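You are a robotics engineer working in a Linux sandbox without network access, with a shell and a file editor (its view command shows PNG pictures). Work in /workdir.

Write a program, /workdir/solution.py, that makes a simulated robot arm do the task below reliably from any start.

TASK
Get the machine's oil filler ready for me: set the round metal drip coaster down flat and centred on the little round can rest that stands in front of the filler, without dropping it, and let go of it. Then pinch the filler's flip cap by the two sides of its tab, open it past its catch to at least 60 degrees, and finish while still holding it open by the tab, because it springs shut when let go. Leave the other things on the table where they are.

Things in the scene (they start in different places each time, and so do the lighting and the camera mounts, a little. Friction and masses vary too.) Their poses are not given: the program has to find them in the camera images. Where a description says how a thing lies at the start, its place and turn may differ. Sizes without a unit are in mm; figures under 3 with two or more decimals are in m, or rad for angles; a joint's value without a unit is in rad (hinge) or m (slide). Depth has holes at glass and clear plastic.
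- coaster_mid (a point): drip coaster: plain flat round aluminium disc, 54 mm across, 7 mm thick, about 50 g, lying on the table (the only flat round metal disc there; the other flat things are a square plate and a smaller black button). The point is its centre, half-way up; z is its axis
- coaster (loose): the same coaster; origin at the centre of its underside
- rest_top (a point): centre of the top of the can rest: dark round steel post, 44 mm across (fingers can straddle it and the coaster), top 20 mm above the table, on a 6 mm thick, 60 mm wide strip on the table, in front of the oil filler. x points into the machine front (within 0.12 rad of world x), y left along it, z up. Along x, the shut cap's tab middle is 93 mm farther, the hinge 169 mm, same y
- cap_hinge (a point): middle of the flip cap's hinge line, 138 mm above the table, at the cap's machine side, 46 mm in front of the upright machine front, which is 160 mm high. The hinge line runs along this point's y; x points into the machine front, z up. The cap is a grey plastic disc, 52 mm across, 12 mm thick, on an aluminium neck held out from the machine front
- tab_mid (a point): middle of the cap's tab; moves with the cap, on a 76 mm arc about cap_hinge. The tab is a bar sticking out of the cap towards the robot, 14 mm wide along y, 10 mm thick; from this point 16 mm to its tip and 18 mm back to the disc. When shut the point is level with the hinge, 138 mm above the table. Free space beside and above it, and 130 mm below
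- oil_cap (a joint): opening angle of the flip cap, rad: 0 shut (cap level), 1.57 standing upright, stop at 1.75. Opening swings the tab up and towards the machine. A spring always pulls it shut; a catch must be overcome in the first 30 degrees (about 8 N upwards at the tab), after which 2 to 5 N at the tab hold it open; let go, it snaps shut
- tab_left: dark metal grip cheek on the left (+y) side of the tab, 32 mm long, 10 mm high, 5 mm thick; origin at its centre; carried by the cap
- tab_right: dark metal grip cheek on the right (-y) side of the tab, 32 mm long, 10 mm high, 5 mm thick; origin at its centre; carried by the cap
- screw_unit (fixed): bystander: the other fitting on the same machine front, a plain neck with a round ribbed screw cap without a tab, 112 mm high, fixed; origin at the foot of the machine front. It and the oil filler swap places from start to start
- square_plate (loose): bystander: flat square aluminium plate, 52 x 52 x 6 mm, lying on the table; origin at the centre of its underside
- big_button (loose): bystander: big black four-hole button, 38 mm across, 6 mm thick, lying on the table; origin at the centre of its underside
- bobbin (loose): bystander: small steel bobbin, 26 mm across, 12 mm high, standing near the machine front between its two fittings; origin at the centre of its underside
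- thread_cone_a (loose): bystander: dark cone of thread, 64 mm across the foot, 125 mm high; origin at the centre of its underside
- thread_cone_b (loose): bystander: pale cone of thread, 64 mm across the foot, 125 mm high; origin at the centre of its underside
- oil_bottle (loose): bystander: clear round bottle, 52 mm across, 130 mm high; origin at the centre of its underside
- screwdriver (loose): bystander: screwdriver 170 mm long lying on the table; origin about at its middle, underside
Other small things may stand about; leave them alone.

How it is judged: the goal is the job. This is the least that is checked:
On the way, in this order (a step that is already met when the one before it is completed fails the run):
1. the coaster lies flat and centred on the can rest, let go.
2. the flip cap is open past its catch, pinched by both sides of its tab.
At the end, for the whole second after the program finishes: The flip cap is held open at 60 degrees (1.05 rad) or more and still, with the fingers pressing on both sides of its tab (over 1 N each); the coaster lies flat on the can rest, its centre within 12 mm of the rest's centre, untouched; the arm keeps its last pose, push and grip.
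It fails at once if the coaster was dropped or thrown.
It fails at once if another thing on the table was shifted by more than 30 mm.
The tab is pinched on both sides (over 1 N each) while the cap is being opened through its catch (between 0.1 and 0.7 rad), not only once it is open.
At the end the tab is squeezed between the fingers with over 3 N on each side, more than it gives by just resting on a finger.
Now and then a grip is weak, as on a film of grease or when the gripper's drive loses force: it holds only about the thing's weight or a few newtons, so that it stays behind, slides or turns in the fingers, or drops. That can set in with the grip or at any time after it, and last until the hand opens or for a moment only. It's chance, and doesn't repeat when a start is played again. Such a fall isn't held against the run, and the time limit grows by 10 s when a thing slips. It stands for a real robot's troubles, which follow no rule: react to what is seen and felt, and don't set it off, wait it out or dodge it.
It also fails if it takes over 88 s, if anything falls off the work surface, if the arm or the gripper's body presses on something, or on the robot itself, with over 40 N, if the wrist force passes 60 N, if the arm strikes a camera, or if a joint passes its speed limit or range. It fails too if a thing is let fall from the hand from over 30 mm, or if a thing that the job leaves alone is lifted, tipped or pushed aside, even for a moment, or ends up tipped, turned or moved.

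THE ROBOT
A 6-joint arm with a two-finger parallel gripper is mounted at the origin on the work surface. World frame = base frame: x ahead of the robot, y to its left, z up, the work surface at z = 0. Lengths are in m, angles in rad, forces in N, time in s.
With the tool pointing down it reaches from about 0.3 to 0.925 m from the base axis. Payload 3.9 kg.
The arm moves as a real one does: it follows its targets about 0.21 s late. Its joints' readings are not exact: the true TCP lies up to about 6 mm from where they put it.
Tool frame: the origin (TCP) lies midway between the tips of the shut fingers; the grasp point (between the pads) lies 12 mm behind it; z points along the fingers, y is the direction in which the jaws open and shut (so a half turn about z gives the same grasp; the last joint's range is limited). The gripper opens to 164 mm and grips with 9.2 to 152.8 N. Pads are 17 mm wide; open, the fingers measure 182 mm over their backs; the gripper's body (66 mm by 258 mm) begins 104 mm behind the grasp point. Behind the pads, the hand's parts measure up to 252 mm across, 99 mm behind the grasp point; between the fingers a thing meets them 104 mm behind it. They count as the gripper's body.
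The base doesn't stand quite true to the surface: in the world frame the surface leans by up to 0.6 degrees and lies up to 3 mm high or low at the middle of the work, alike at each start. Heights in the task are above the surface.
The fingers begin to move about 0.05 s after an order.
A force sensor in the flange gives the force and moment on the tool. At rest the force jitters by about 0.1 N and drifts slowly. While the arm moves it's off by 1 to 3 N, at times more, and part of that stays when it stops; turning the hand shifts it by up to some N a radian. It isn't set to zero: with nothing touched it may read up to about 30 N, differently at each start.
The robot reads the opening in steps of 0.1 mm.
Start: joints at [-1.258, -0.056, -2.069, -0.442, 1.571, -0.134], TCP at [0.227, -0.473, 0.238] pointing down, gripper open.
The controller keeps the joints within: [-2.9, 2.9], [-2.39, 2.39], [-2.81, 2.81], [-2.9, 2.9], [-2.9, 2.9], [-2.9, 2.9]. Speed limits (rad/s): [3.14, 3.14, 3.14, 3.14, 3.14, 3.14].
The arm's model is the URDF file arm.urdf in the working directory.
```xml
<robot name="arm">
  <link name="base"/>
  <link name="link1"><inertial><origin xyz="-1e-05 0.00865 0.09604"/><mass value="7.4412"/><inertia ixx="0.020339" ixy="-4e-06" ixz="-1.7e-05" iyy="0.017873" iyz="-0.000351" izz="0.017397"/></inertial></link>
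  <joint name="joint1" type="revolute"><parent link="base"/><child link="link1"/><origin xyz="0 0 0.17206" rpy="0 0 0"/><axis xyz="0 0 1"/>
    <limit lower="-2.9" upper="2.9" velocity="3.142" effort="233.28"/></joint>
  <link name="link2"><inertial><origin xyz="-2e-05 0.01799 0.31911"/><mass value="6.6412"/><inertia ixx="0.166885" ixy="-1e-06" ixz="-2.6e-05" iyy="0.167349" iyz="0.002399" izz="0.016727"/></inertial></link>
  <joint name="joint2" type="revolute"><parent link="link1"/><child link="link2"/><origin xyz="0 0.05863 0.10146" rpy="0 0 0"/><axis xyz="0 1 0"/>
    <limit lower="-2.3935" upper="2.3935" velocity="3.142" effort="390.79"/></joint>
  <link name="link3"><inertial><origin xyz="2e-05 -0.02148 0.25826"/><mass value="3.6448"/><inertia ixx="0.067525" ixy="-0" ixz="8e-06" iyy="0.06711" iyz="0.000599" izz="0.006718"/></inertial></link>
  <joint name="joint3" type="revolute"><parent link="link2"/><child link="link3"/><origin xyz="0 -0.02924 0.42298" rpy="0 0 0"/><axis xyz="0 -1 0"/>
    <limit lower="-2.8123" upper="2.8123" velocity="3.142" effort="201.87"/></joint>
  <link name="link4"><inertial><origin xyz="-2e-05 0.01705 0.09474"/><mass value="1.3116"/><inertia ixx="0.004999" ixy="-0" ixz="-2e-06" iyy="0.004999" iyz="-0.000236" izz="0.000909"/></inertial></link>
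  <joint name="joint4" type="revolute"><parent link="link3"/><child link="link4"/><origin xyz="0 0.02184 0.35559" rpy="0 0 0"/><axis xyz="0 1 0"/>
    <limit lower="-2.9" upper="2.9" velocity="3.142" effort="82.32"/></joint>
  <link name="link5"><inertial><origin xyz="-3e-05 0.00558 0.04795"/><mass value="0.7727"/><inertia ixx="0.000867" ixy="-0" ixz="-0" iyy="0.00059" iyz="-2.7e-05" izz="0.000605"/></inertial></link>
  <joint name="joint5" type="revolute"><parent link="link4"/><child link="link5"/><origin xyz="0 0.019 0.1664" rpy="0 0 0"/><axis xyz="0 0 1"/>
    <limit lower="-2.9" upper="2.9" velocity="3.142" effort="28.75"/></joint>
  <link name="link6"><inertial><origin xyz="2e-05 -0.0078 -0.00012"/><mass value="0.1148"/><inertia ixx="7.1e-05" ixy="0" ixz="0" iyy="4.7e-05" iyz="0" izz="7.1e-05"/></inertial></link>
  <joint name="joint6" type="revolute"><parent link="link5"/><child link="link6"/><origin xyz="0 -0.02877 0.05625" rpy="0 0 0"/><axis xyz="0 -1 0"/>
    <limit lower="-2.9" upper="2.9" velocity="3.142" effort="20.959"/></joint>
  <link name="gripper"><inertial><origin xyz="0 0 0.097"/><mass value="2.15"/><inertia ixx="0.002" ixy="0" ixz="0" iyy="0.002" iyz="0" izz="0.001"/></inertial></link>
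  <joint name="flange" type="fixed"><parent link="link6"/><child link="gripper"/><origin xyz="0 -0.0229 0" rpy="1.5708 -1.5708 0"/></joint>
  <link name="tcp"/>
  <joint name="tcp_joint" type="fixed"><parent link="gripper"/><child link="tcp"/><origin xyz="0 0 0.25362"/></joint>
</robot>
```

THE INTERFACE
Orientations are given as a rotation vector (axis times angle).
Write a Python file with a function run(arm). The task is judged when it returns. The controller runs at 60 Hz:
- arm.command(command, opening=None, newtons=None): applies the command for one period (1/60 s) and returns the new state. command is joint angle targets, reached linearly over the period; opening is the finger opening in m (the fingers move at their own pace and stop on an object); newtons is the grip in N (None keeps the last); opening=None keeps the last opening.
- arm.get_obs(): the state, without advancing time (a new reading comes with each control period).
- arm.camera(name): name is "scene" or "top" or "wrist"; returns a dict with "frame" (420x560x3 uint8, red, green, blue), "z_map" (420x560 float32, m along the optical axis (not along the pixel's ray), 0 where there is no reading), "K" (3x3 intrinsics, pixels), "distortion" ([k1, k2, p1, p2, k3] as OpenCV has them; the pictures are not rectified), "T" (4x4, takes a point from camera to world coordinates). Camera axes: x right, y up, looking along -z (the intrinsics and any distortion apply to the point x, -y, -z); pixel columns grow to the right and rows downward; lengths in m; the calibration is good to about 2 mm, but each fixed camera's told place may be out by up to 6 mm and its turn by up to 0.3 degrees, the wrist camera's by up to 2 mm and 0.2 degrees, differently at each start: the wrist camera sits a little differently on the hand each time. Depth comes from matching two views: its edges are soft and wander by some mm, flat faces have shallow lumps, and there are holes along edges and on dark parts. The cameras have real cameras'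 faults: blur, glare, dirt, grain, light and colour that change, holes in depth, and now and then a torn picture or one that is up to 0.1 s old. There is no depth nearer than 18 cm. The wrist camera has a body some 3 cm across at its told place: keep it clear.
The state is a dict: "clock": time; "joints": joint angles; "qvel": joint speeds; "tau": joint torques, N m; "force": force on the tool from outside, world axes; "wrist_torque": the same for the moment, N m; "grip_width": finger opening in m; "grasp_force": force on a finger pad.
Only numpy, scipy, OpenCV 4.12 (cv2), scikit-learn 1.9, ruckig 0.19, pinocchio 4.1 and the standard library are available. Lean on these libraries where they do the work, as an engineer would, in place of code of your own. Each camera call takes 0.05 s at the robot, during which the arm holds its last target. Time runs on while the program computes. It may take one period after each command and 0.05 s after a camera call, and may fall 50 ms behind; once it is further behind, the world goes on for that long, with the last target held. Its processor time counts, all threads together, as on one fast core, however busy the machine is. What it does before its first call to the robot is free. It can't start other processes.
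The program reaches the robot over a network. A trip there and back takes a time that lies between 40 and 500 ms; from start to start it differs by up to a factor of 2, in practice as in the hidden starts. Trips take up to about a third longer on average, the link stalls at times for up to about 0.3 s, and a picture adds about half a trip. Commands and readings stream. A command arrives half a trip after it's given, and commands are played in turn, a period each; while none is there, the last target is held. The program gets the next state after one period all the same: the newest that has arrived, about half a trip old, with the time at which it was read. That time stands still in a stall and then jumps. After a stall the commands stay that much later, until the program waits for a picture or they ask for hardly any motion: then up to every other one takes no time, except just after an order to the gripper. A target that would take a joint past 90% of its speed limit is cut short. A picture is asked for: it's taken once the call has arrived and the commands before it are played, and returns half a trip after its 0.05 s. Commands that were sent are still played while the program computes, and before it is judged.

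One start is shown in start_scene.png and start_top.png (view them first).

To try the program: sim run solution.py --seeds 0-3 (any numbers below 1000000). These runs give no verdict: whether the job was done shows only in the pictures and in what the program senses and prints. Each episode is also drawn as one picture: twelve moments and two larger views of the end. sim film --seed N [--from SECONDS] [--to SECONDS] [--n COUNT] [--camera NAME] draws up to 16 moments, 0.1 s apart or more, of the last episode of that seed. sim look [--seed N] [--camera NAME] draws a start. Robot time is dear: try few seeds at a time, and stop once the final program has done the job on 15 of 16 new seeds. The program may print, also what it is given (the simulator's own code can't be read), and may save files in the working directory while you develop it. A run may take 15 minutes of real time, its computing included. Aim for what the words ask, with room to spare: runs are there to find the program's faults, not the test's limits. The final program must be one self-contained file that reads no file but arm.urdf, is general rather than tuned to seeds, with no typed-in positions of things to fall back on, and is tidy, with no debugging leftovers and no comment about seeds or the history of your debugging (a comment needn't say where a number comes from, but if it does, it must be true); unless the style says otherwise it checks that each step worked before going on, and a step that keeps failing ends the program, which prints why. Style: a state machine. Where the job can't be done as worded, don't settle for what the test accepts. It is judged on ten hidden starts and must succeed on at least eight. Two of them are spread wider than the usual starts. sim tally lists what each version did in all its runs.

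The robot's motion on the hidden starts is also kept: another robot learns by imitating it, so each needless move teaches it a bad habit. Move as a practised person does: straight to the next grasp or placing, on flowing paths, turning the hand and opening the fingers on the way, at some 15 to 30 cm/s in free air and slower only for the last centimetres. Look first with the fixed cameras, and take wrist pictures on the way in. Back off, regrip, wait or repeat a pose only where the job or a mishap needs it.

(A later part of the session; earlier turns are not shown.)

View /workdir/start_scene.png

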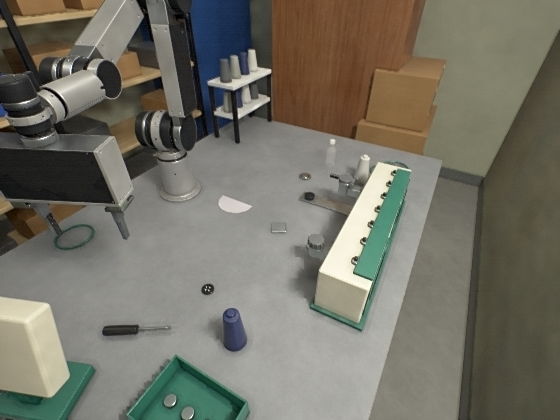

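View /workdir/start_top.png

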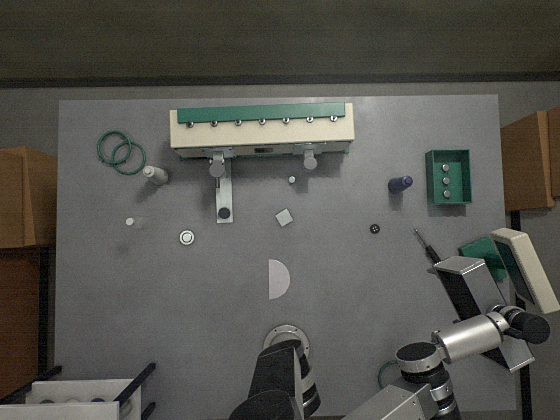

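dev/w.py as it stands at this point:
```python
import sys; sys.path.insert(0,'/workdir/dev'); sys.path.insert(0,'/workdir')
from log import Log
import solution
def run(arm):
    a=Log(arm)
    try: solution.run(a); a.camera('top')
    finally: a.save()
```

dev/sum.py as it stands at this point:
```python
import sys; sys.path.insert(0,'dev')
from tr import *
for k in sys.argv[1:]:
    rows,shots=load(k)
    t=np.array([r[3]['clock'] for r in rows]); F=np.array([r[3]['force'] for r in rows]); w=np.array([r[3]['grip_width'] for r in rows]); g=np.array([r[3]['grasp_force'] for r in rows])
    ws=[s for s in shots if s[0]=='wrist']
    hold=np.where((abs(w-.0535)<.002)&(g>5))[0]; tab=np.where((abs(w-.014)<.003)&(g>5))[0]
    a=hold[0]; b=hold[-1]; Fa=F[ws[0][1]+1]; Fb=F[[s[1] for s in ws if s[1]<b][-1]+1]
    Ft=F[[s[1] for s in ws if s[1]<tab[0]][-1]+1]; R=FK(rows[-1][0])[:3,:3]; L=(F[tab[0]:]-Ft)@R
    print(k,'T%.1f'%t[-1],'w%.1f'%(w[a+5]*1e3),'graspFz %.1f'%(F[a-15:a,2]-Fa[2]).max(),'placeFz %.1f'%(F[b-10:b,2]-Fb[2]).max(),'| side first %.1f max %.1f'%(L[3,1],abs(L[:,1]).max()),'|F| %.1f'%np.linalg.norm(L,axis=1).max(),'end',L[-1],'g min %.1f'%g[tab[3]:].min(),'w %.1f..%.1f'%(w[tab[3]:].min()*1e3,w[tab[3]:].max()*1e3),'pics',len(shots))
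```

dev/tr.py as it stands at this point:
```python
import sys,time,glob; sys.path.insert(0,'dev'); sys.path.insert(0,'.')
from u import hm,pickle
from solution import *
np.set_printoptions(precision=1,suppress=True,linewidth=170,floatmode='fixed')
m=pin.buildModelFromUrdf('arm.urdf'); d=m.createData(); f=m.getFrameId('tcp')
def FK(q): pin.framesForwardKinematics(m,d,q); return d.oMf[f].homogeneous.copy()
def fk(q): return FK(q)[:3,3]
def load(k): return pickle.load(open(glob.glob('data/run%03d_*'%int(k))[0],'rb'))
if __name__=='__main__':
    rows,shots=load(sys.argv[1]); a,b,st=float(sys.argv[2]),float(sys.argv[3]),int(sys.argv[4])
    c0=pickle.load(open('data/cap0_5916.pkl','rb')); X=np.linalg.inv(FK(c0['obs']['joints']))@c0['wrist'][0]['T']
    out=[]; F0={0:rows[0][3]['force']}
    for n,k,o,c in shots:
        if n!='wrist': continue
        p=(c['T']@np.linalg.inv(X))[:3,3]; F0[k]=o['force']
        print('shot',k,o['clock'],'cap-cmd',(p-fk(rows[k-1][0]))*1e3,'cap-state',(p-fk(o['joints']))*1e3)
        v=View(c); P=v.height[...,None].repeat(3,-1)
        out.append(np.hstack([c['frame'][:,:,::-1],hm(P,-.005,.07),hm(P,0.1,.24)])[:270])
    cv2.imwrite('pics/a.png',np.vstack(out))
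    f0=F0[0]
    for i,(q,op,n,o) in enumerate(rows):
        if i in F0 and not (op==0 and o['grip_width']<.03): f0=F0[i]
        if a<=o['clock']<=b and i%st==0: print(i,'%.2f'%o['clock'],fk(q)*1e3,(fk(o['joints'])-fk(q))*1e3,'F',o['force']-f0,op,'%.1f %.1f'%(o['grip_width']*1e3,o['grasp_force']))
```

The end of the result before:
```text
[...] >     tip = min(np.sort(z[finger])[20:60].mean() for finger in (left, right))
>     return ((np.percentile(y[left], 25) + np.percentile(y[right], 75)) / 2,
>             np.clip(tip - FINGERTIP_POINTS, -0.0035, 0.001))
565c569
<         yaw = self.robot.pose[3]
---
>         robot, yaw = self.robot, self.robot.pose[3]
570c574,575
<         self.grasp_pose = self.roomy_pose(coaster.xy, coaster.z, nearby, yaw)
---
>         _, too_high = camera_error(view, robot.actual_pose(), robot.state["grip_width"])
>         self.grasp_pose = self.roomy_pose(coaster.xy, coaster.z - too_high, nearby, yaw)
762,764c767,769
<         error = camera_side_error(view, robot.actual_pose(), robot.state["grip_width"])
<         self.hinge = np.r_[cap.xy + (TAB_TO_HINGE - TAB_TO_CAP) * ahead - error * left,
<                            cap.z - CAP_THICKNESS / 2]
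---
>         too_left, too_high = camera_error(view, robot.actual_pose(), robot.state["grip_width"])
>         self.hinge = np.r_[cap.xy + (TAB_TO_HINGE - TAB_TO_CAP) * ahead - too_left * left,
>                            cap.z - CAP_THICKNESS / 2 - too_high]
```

```bash
cd /workdir && sim run dev/w.py --seeds 203-203 2>&1 | tail -8; python dev/sum.py 22
```

```text
seed 203: ran (17.97 s, 0.34 s of it while the program computed)
  peaks (forces smoothed over 0.04 s; joint_speed as a share of its limit): {'wrist_N': 15.86, 'joint_speed': 0.29}
  printed:
    The coaster lies on the rest, 1.1 mm off centre.
    Done: holding the cap open at 76 degrees.
    saved data/run022_7414.pkl
seed 203 drawn, picture: /workdir/pics/film_51_203.png
1 run
22 T15.8 w53.1 graspFz 0.4 placeFz 2.1 | side first 4.2 max 8.7 |F| 16.5 end [-5.5  1.5 -0.1] g min 20.0 w 13.9..13.9 pics 6
```

```bash
cd /workdir && sim run solution.py --seeds 300-303 2>&1 | tail -40
```

```text
seed 300: ran (16.87 s, 0.2 s of it while the program computed)
  peaks (forces smoothed over 0.04 s; joint_speed as a share of its limit): {'wrist_N': 17.11, 'joint_speed': 0.49}
  printed:
    The coaster lies on the rest, 1.1 mm off centre.
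    Done: holding the cap open at 76 degrees.
seed 301: ran (16.31 s, 0.22 s of it while the program computed)
  peaks (forces smoothed over 0.04 s; joint_speed as a share of its limit): {'wrist_N': 21.93, 'joint_speed': 0.28}
  printed:
    The coaster lies on the rest, 1.6 mm off centre.
    Done: holding the cap open at 74 degrees.
seed 302: ran (19.21 s, 0.2 s of it while the program computed)
  peaks (forces smoothed over 0.04 s; joint_speed as a share of its limit): {'wrist_N': 16.28, 'joint_speed': 0.24}
  printed:
    The coaster lies on the rest, 1.0 mm off centre.
    Done: holding the cap open at 76 degrees.
seed 303: ran (18.94 s, 0.2 s of it while the program computed)
  peaks (forces smoothed over 0.04 s; joint_speed as a share of its limit): {'wrist_N': 17.25, 'joint_speed': 0.25}
  printed:
    The coaster lies on the rest, 1.8 mm off centre.
    Done: holding the cap open at 78 degrees.
seed 300 drawn, picture: /workdir/pics/film_55_300.png
seed 301 drawn, picture: /workdir/pics/film_55_301.png
seed 302 drawn, picture: /workdir/pics/film_55_302.png
seed 303 drawn, picture: /workdir/pics/film_55_303.png
4 run
```

View /workdir/pics/film_55_300.png

View /workdir/pics/film_55_301.png

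View /workdir/pics/film_55_302.png

View /workdir/pics/film_55_303.png

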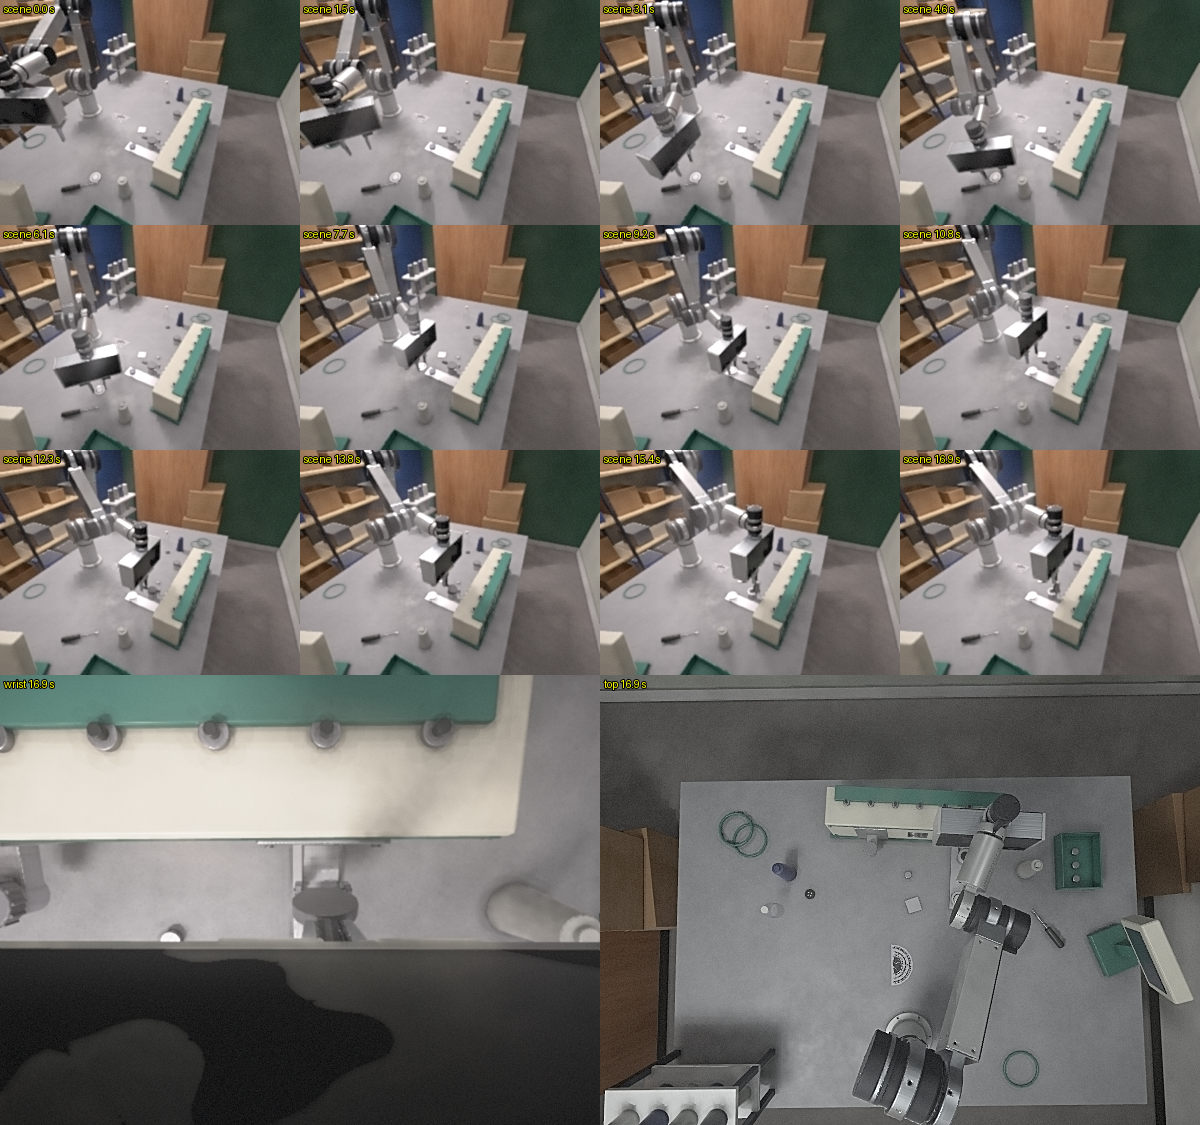

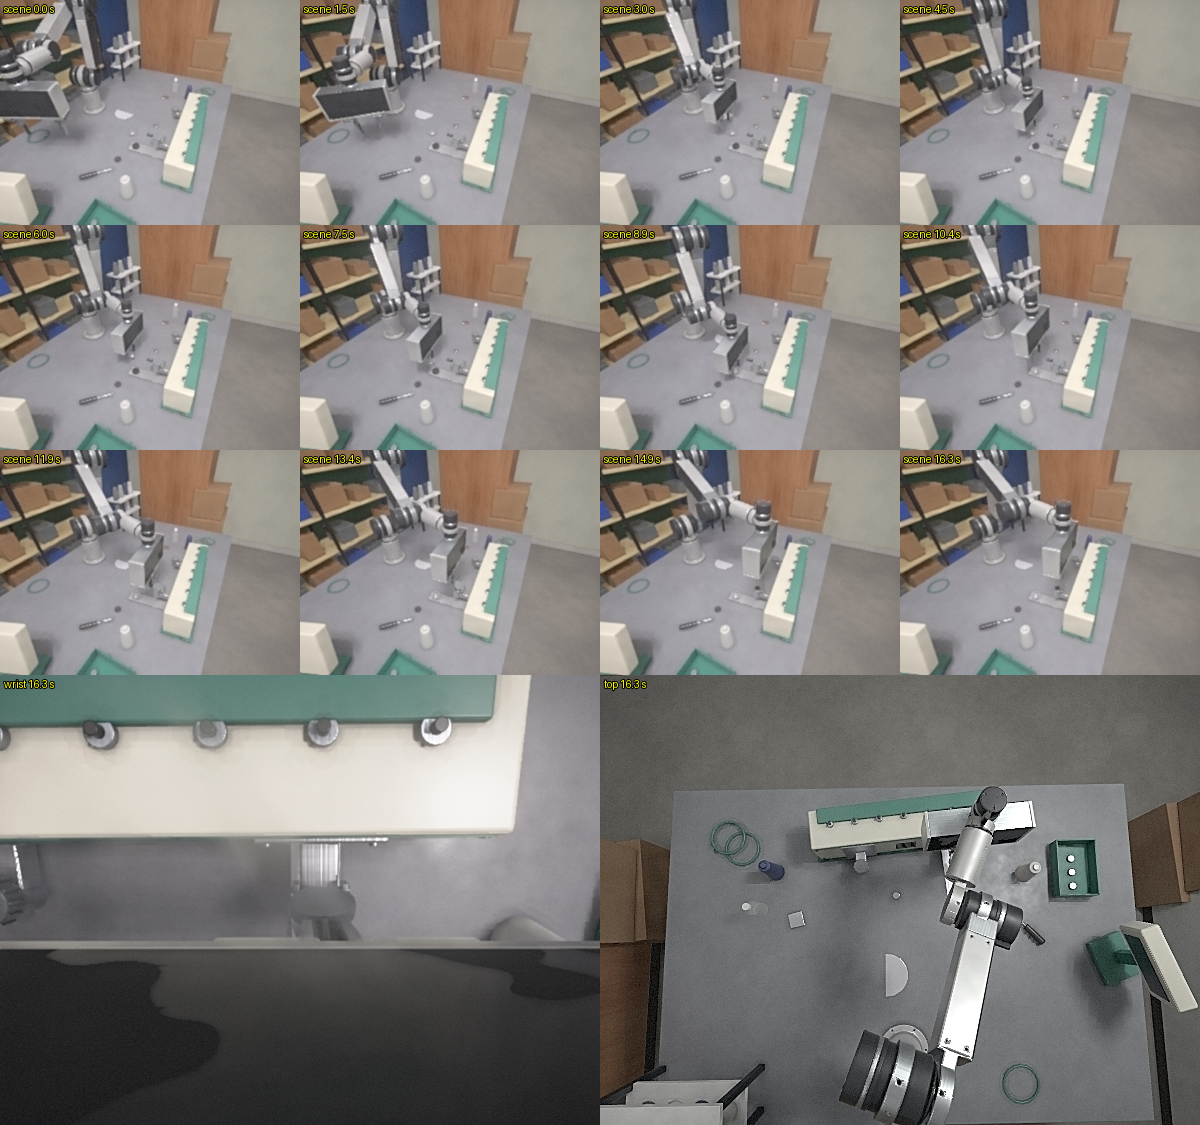

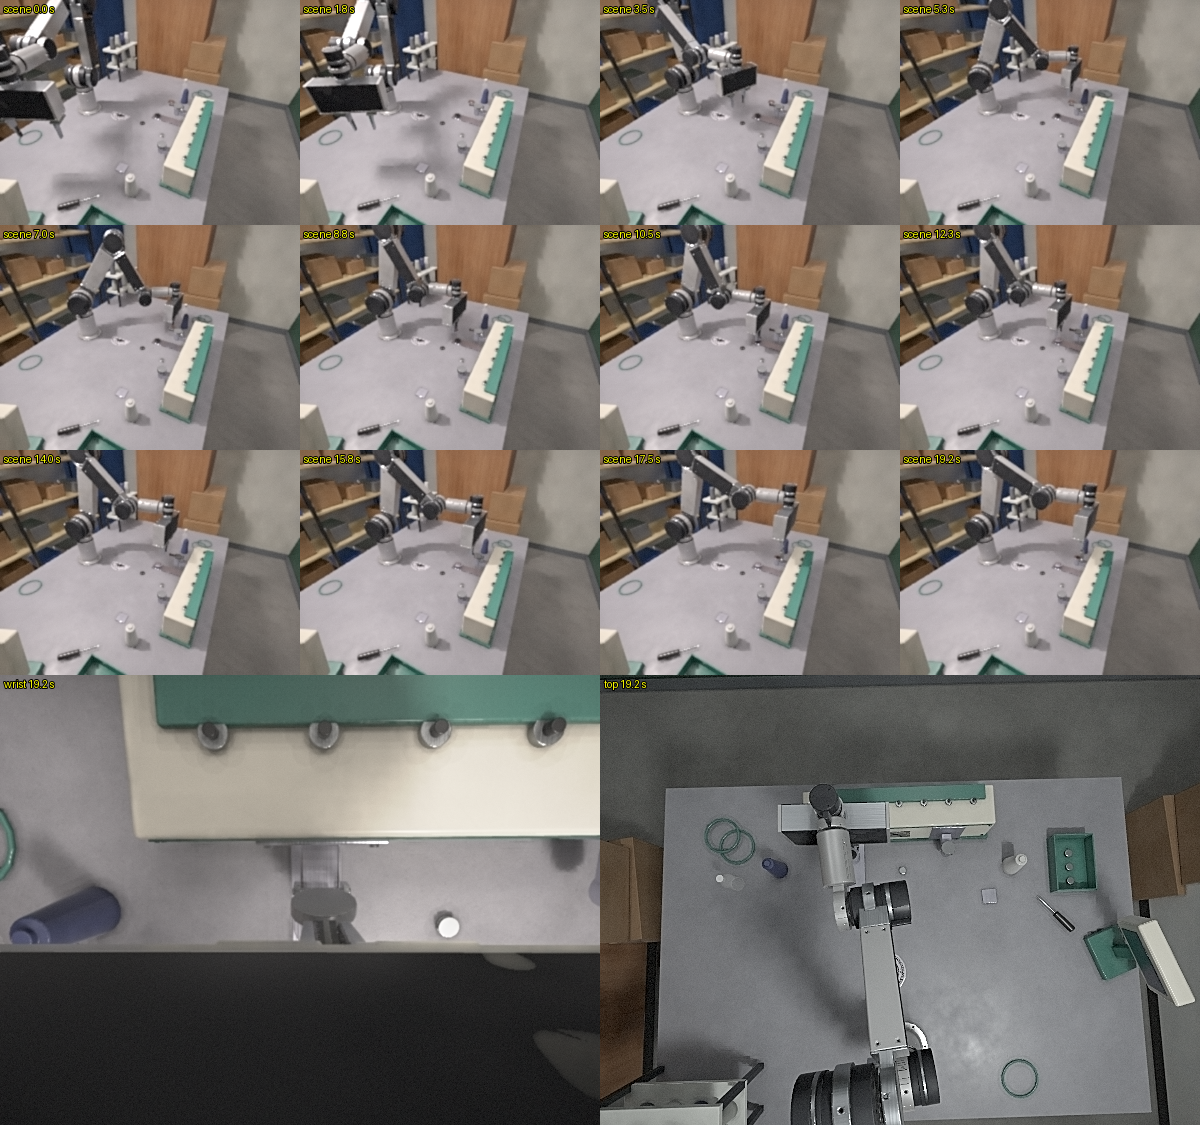

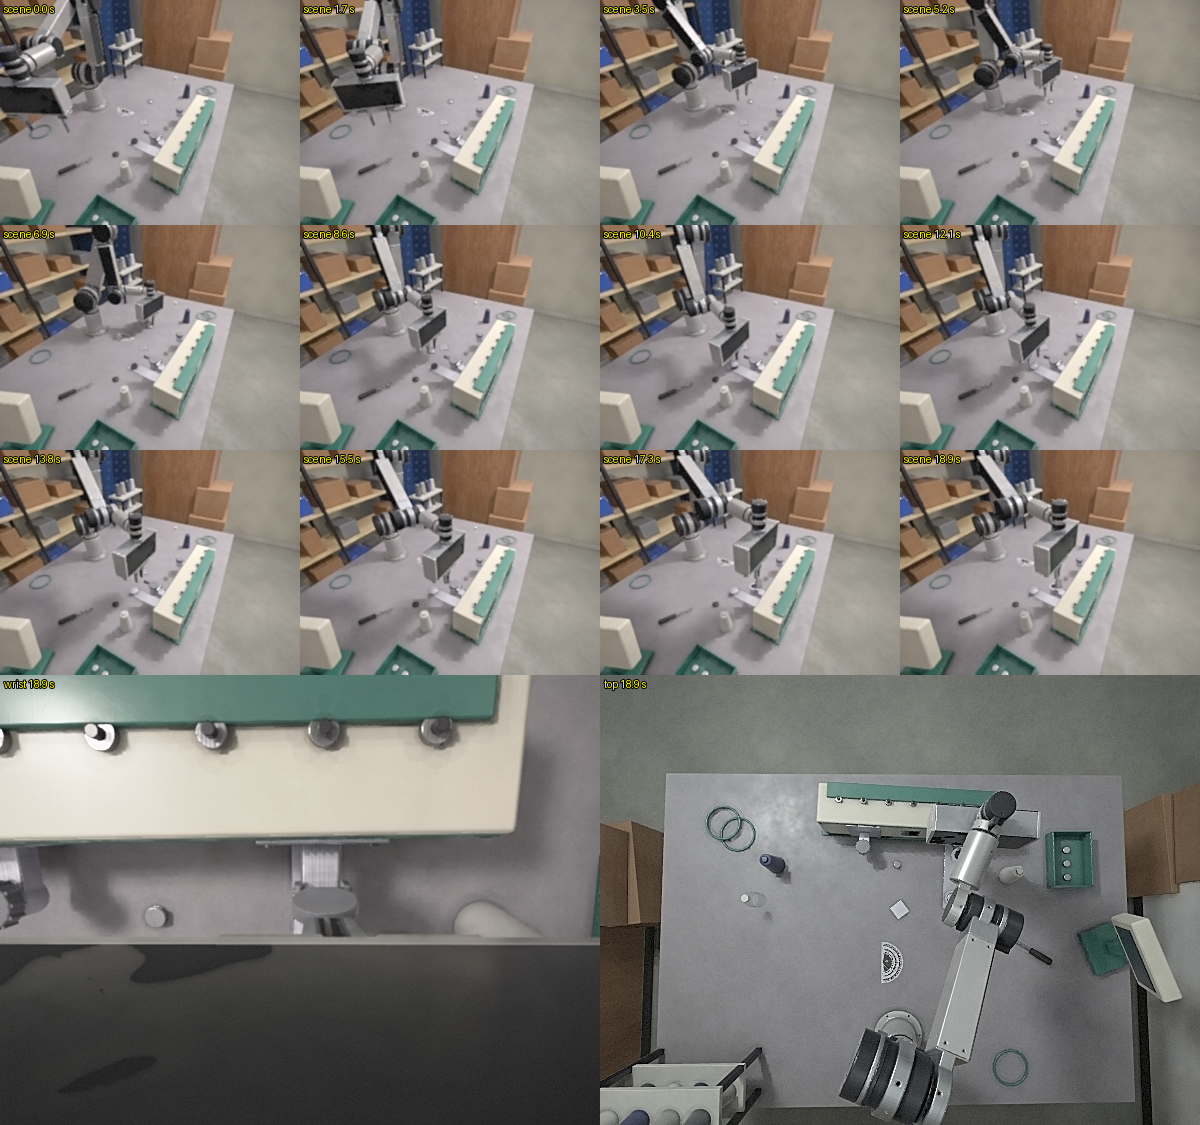

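```bash
cd /workdir && sim run solution.py --seeds 304-307 2>&1 | tail -40
```

```text
seed 304: ran (26.72 s, 0.22 s of it while the program computed)
  peaks (forces smoothed over 0.04 s; joint_speed as a share of its limit): {'wrist_N': 13.54, 'joint_speed': 0.32}
  printed:
    In set_down: the rest is not felt under the coaster; going on with carry_coaster.
    The coaster lies on the rest, 0.0 mm off centre.
    Done: holding the cap open at 79 degrees.
seed 305: ran (18.96 s, 0.22 s of it while the program computed)
  peaks (forces smoothed over 0.04 s; joint_speed as a share of its limit): {'wrist_N': 21.7, 'joint_speed': 0.25}
  printed:
    The coaster lies on the rest, 1.6 mm off centre.
    Done: holding the cap open at 76 degrees.
seed 306: ran (17.29 s, 0.22 s of it while the program computed)
  peaks (forces smoothed over 0.04 s; joint_speed as a share of its limit): {'wrist_N': 21.84, 'joint_speed': 0.23}
  printed:
    The coaster lies on the rest, 1.4 mm off centre.
    Done: holding the cap open at 74 degrees.
seed 307: ran (15.69 s, 0.23 s of it while the program computed)
  peaks (forces smoothed over 0.04 s; joint_speed as a share of its limit): {'wrist_N': 20.53, 'joint_speed': 0.21}
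  printed:
    The coaster lies on the rest, 1.5 mm off centre.
    Done: holding the cap open at 75 degrees.
seed 304 drawn, picture: /workdir/pics/film_59_304.png
seed 305 drawn, picture: /workdir/pics/film_59_305.png
seed 306 drawn, picture: /workdir/pics/film_59_306.png
seed 307 drawn, picture: /workdir/pics/film_59_307.png
4 run
```

```bash
cd /workdir && sim film --seed 304 --from 7 --to 22 --n 16 --camera wrist
```

View /workdir/pics/film_59_304.png

```text
picture: /workdir/pics/part_2_304.png
```

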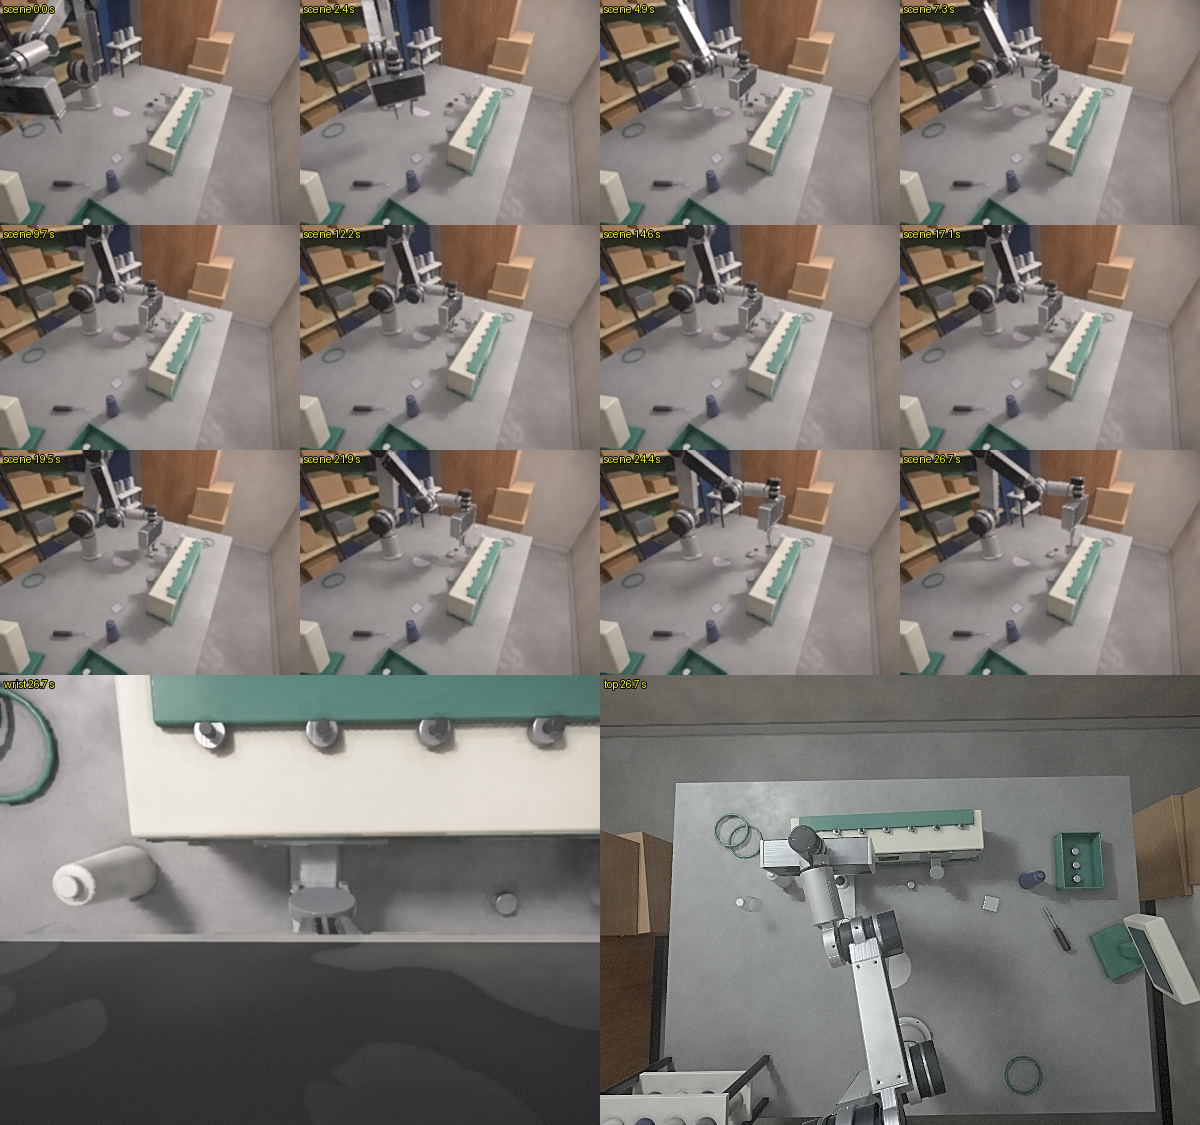

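View /workdir/pics/part_2_304.png

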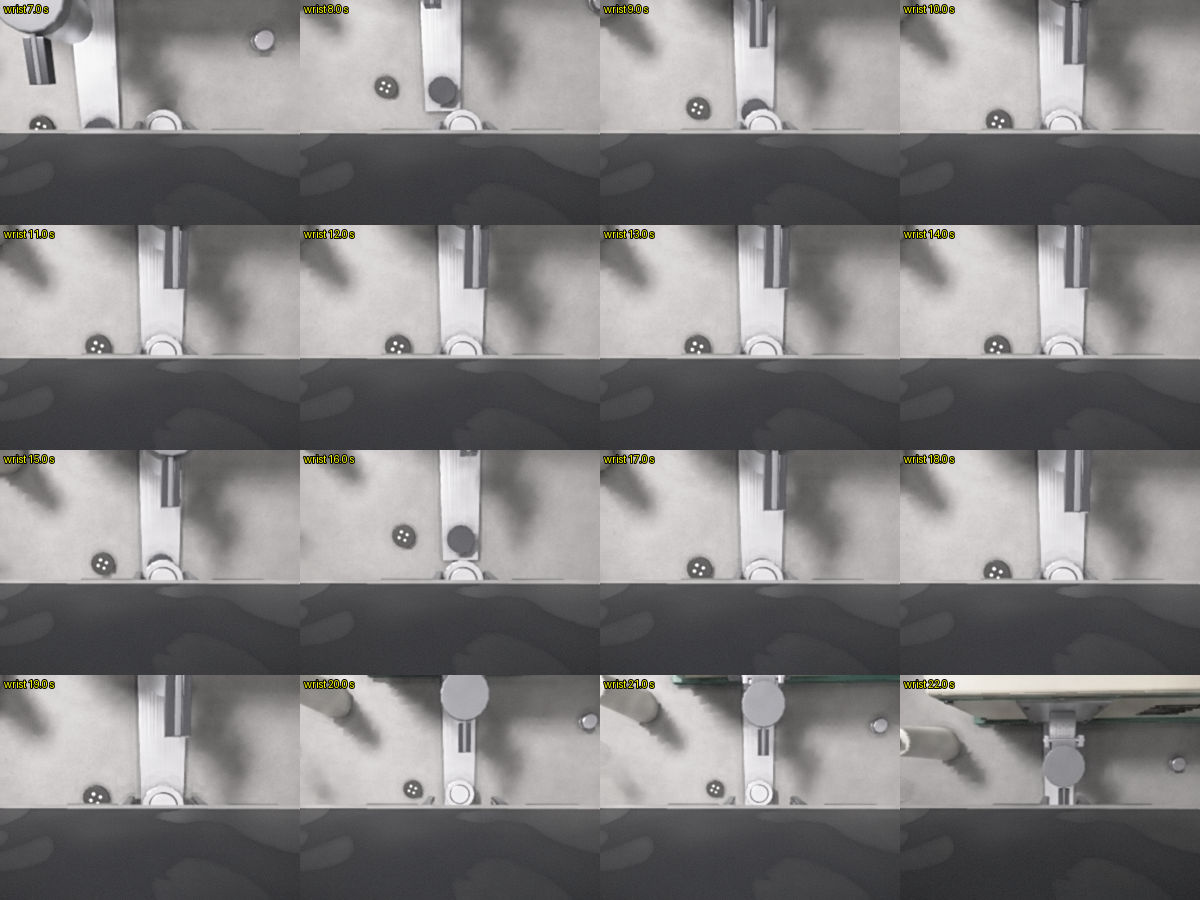

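```bash
cd /workdir && sim run dev/w.py --seeds 304-304 2>&1 | tail -8; python dev/sum.py 23; python dev/tr.py 23 8 13 4
```

```text
seed 304: ran (19.47 s, 0.34 s of it while the program computed)
  peaks (forces smoothed over 0.04 s; joint_speed as a share of its limit): {'wrist_N': 13.43, 'joint_speed': 0.51}
  printed:
    The coaster lies on the rest, 1.1 mm off centre.
    Done: holding the cap open at 79 degrees.
    saved data/run023_6076.pkl
seed 304 drawn, picture: /workdir/pics/film_60_304.png
1 run
23 T17.2 w53.1 graspFz 0.7 placeFz 7.1 | side first 3.6 max 7.9 |F| 13.9 end [-5.2  1.1 -0.3] g min 20.0 w 13.9..13.9 pics 6
shot 200 4.2333 cap-cmd [-0.2 -0.5  0.1] cap-state [-0.1 -0.3  0.0]
shot 459 9.0833 cap-cmd [ 0.7 -1.3 -0.3] cap-state [ 0.5 -0.8 -0.2]
shot 666 12.95 cap-cmd [-0.5  0.1 -0.9] cap-state [-0.3  0.1 -0.6]
shot 917 17.6167 cap-cmd [0.0 0.5 0.9] cap-state [-0.2 -0.0 -0.1]
420 8.03 [367.8 177.9  60.0] [ 51.2 -49.8  -6.2] F [3.7 2.3 0.2] 0.0 53.1 15.0
424 8.09 [366.1 179.6  60.0] [ 47.4 -46.2  -3.5] F [ 2.8  2.1 -0.3] 0.0 53.1 15.0
428 8.15 [365.3 180.3  60.0] [ 43.0 -42.1  -2.2] F [ 1.6  3.0 -0.3] 0.0 53.1 15.0
432 8.22 [365.1 180.5  60.0] [ 36.5 -35.8  -1.2] F [1.5 1.3 0.3] 0.0 53.1 15.0
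436 8.28 [365.1 180.5  60.0] [ 32.1 -31.4  -0.8] F [1.8 1.0 0.3] 0.0 53.1 15.0
440 8.34 [365.1 180.5  60.0] [ 26.1 -25.7  -0.6] F [1.5 0.5 0.3] 0.0 53.1 15.0
444 8.43 [365.1 180.5  60.0] [ 18.8 -19.0  -0.6] F [-0.3  1.4 -0.4] 0.0 53.1 15.0
448 8.49 [365.1 180.5  60.0] [ 13.9 -14.3  -0.6] F [1.4 0.2 0.7] 0.0 53.1 15.0
452 8.57 [365.1 180.5  60.0] [ 9.3 -9.8 -0.5] F [ 0.1  0.3 -0.1] 0.0 53.1 15.0
456 8.62 [365.1 180.5  60.0] [ 6.4 -7.0 -0.5] F [ 0.6  0.0 -0.5] 0.0 53.1 15.0
460 9.11 [365.2 180.5  60.0] [ 0.1 -0.4 -0.1] F [-0.0 -0.1 -0.4] 0.0 53.1 15.0
464 9.18 [365.8 180.9  59.8] [-0.6 -0.7  0.1] F [ 0.1 -0.2 -0.3] 0.0 53.1 15.0
468 9.25 [368.3 182.5  59.3] [-3.1 -2.2  0.7] F [ 0.3  0.2 -0.3] 0.0 53.1 15.0
472 9.31 [373.4 185.7  58.0] [-8.2 -5.3  1.9] F [ 0.2 -0.0 -0.3] 0.0 53.1 15.0
476 9.38 [380.9 190.5  56.1] [-15.7 -10.0   3.9] F [ 0.2 -0.0 -0.5] 0.0 53.1 15.0
480 9.44 [390.2 196.4  53.4] [-25.0 -15.9   6.6] F [ 0.2  0.1 -0.4] 0.0 53.1 15.0
484 9.51 [400.0 202.6  50.0] [-34.9 -22.0  10.0] F [ 0.3 -0.1  0.2] 0.0 53.1 15.0
488 9.57 [408.9 208.2  45.6] [-43.4 -27.2  14.0] F [-0.9 -0.2 -0.4] 0.0 53.1 15.0
492 9.64 [413.2 211.0  38.7] [-45.6 -28.6  20.4] F [-1.3  0.2 -0.1] 0.0 53.1 15.0
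496 9.69 [413.2 211.0  32.6] [-42.6 -26.8  26.0] F [-1.5  0.2 -0.1] 0.0 53.1 15.0
500 9.78 [413.2 211.0  28.8] [-35.4 -22.4  28.1] F [-0.9  0.0 -0.1] 0.0 53.1 15.0
504 9.83 [413.2 211.0  26.1] [-29.1 -18.5  29.1] F [-0.7  0.0  0.4] 0.0 53.1 15.0
508 9.92 [413.2 211.0  23.4] [-19.1 -12.3  28.3] F [ 0.8 -0.4  0.5] 0.0 53.1 15.0
512 9.96 [413.2 211.0  20.8] [-14.4  -9.4  28.5] F [ 0.6 -0.3  0.5] 0.0 53.1 15.0
516 10.05 [413.2 211.0  19.2] [-7.2 -4.8 23.5] F [1.3 1.3 0.3] 0.0 53.1 15.0
520 10.07 [413.2 211.0  19.0] [-6.3 -4.2 22.5] F [1.1 1.5 0.2] 0.0 53.1 15.0
524 10.18 [413.2 211.0  19.0] [-2.7 -1.8 15.1] F [ 0.4  0.7 -0.3] 0.0 53.1 15.0
528 10.23 [413.2 211.0  19.0] [-1.7 -1.1 11.8] F [ 0.1  0.5 -0.1] 0.0 53.1 15.0
532 10.31 [413.2 211.0  19.0] [-0.9 -0.6  8.2] F [ 0.2 -0.1 -0.1] 0.0 53.1 15.0
536 10.38 [413.2 211.0  19.0] [-0.2 -0.2  5.8] F [ 0.0 -0.0 -0.3] 0.0 53.1 15.0
540 10.42 [413.2 211.0  19.0] [ 0.1 -0.1  4.9] F [0.3 0.6 0.0] 0.0 53.1 15.0
544 10.52 [413.2 211.0  19.0] [0.8 0.2 2.8] F [ 0.4  0.6 -0.3] 0.0 53.1 15.0
548 10.57 [413.2 211.0  19.0] [0.7 0.2 2.0] F [0.1 0.2 0.1] 0.0 53.1 15.0
552 10.64 [413.2 211.0  19.0] [0.6 0.2 1.2] F [0.3 0.3 0.1] 0.0 53.1 15.0
556 10.71 [413.2 211.0  19.0] [0.4 0.1 0.8] F [0.2 0.0 0.2] 0.0 53.1 15.0
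560 10.77 [413.2 211.0  19.0] [0.4 0.1 0.6] F [-0.4  0.0  2.1] 0.0 53.1 15.0
564 10.85 [413.2 211.0  19.0] [0.5 0.2 0.5] F [-0.7 -0.1  3.6] 0.076 53.1 15.0
568 10.92 [413.2 211.0  19.0] [0.5 0.2 0.5] F [-1.0 -0.4  5.1] 0.076 53.1 15.0
572 10.97 [413.2 211.0  19.0] [0.5 0.2 0.5] F [-0.7 -0.4  6.1] 0.076 53.1 15.0
576 11.04 [413.2 211.0  19.0] [0.5 0.2 0.5] F [-1.1 -0.6  6.5] 0.076 53.1 15.0
580 11.12 [413.2 211.0  19.0] [0.5 0.2 0.4] F [0.2 0.3 0.5] 0.076 54.9 0.0
584 11.18 [413.2 211.0  19.0] [0.2 0.1 0.1] F [-0.0  0.7  0.3] 0.076 62.3 0.0
588 11.25 [413.2 211.0  19.8] [ 0.1  0.0 -0.7] F [-0.0  0.5  0.4] 0.076 71.3 0.0
592 11.29 [413.2 211.0  22.8] [ 0.1  0.0 -3.8] F [0.2 0.1 0.5] 0.076 74.0 0.0
596 11.38 [413.3 211.0  28.9] [ 0.0  0.0 -9.9] F [0.3 0.4 0.1] 0.076 75.7 0.0
600 11.44 [413.4 211.0  38.0] [ -0.1   0.0 -19.0] F [0.2 0.4 0.3] 0.076 75.9 0.0
604 11.50 [413.7 211.0  50.3] [ -0.4  -0.0 -31.3] F [0.0 0.4 0.6] 0.076 76.0 0.0
608 11.58 [414.4 211.0  65.1] [ -1.5  -0.2 -46.3] F [ 0.1  0.6 -0.0] 0.076 76.0 0.0
612 11.65 [415.5 211.1  81.1] [ -3.2  -0.5 -61.7] F [ 0.6  0.7 -0.5] 0.076 76.0 0.0
616 11.72 [417.2 211.2  96.6] [ -5.4  -0.8 -75.0] F [-0.0  0.6 -1.4] 0.076 76.0 0.0
620 11.78 [419.2 211.4 110.3] [ -7.3  -0.9 -84.6] F [ 0.9  0.7 -2.1] 0.076 76.0 0.0
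624 11.84 [421.3 211.5 121.0] [ -9.1  -0.9 -88.5] F [ 1.2  1.6 -1.9] 0.076 76.0 0.0
628 11.91 [423.2 211.7 128.5] [-10.5  -0.9 -86.7] F [ 0.8  0.4 -0.9] 0.076 76.0 0.0
632 11.97 [424.6 211.8 133.0] [-11.2  -0.8 -81.2] F [ 0.1  0.7 -1.8] 0.076 76.0 0.0
636 12.03 [425.1 211.8 134.7] [-10.6  -0.4 -70.0] F [-0.7 -0.7 -0.8] 0.076 76.0 0.0
640 12.11 [425.2 211.8 135.0] [ -9.0   0.0 -54.8] F [-0.2  0.2  0.3] 0.076 76.0 0.0
644 12.17 [425.2 211.8 135.0] [ -7.4   0.3 -43.2] F [-0.3  0.9  0.4] 0.076 76.0 0.0
648 12.24 [425.2 211.8 135.0] [ -5.5   0.5 -29.8] F [ 0.9 -0.0  1.2] 0.076 76.0 0.0
652 12.31 [425.2 211.8 135.0] [ -4.0   0.6 -20.2] F [-0.1  0.5  0.3] 0.076 76.0 0.0
656 12.38 [425.2 211.8 135.0] [ -2.8   0.6 -13.0] F [-0.2  0.1  0.7] 0.076 76.0 0.0
660 12.44 [425.2 211.8 135.0] [-2.1  0.6 -8.1] F [-0.1  0.6  0.8] 0.076 76.0 0.0
664 12.51 [425.2 211.8 135.0] [-1.6  0.5 -5.1] F [0.3 0.1 0.2] 0.076 76.0 0.0
```

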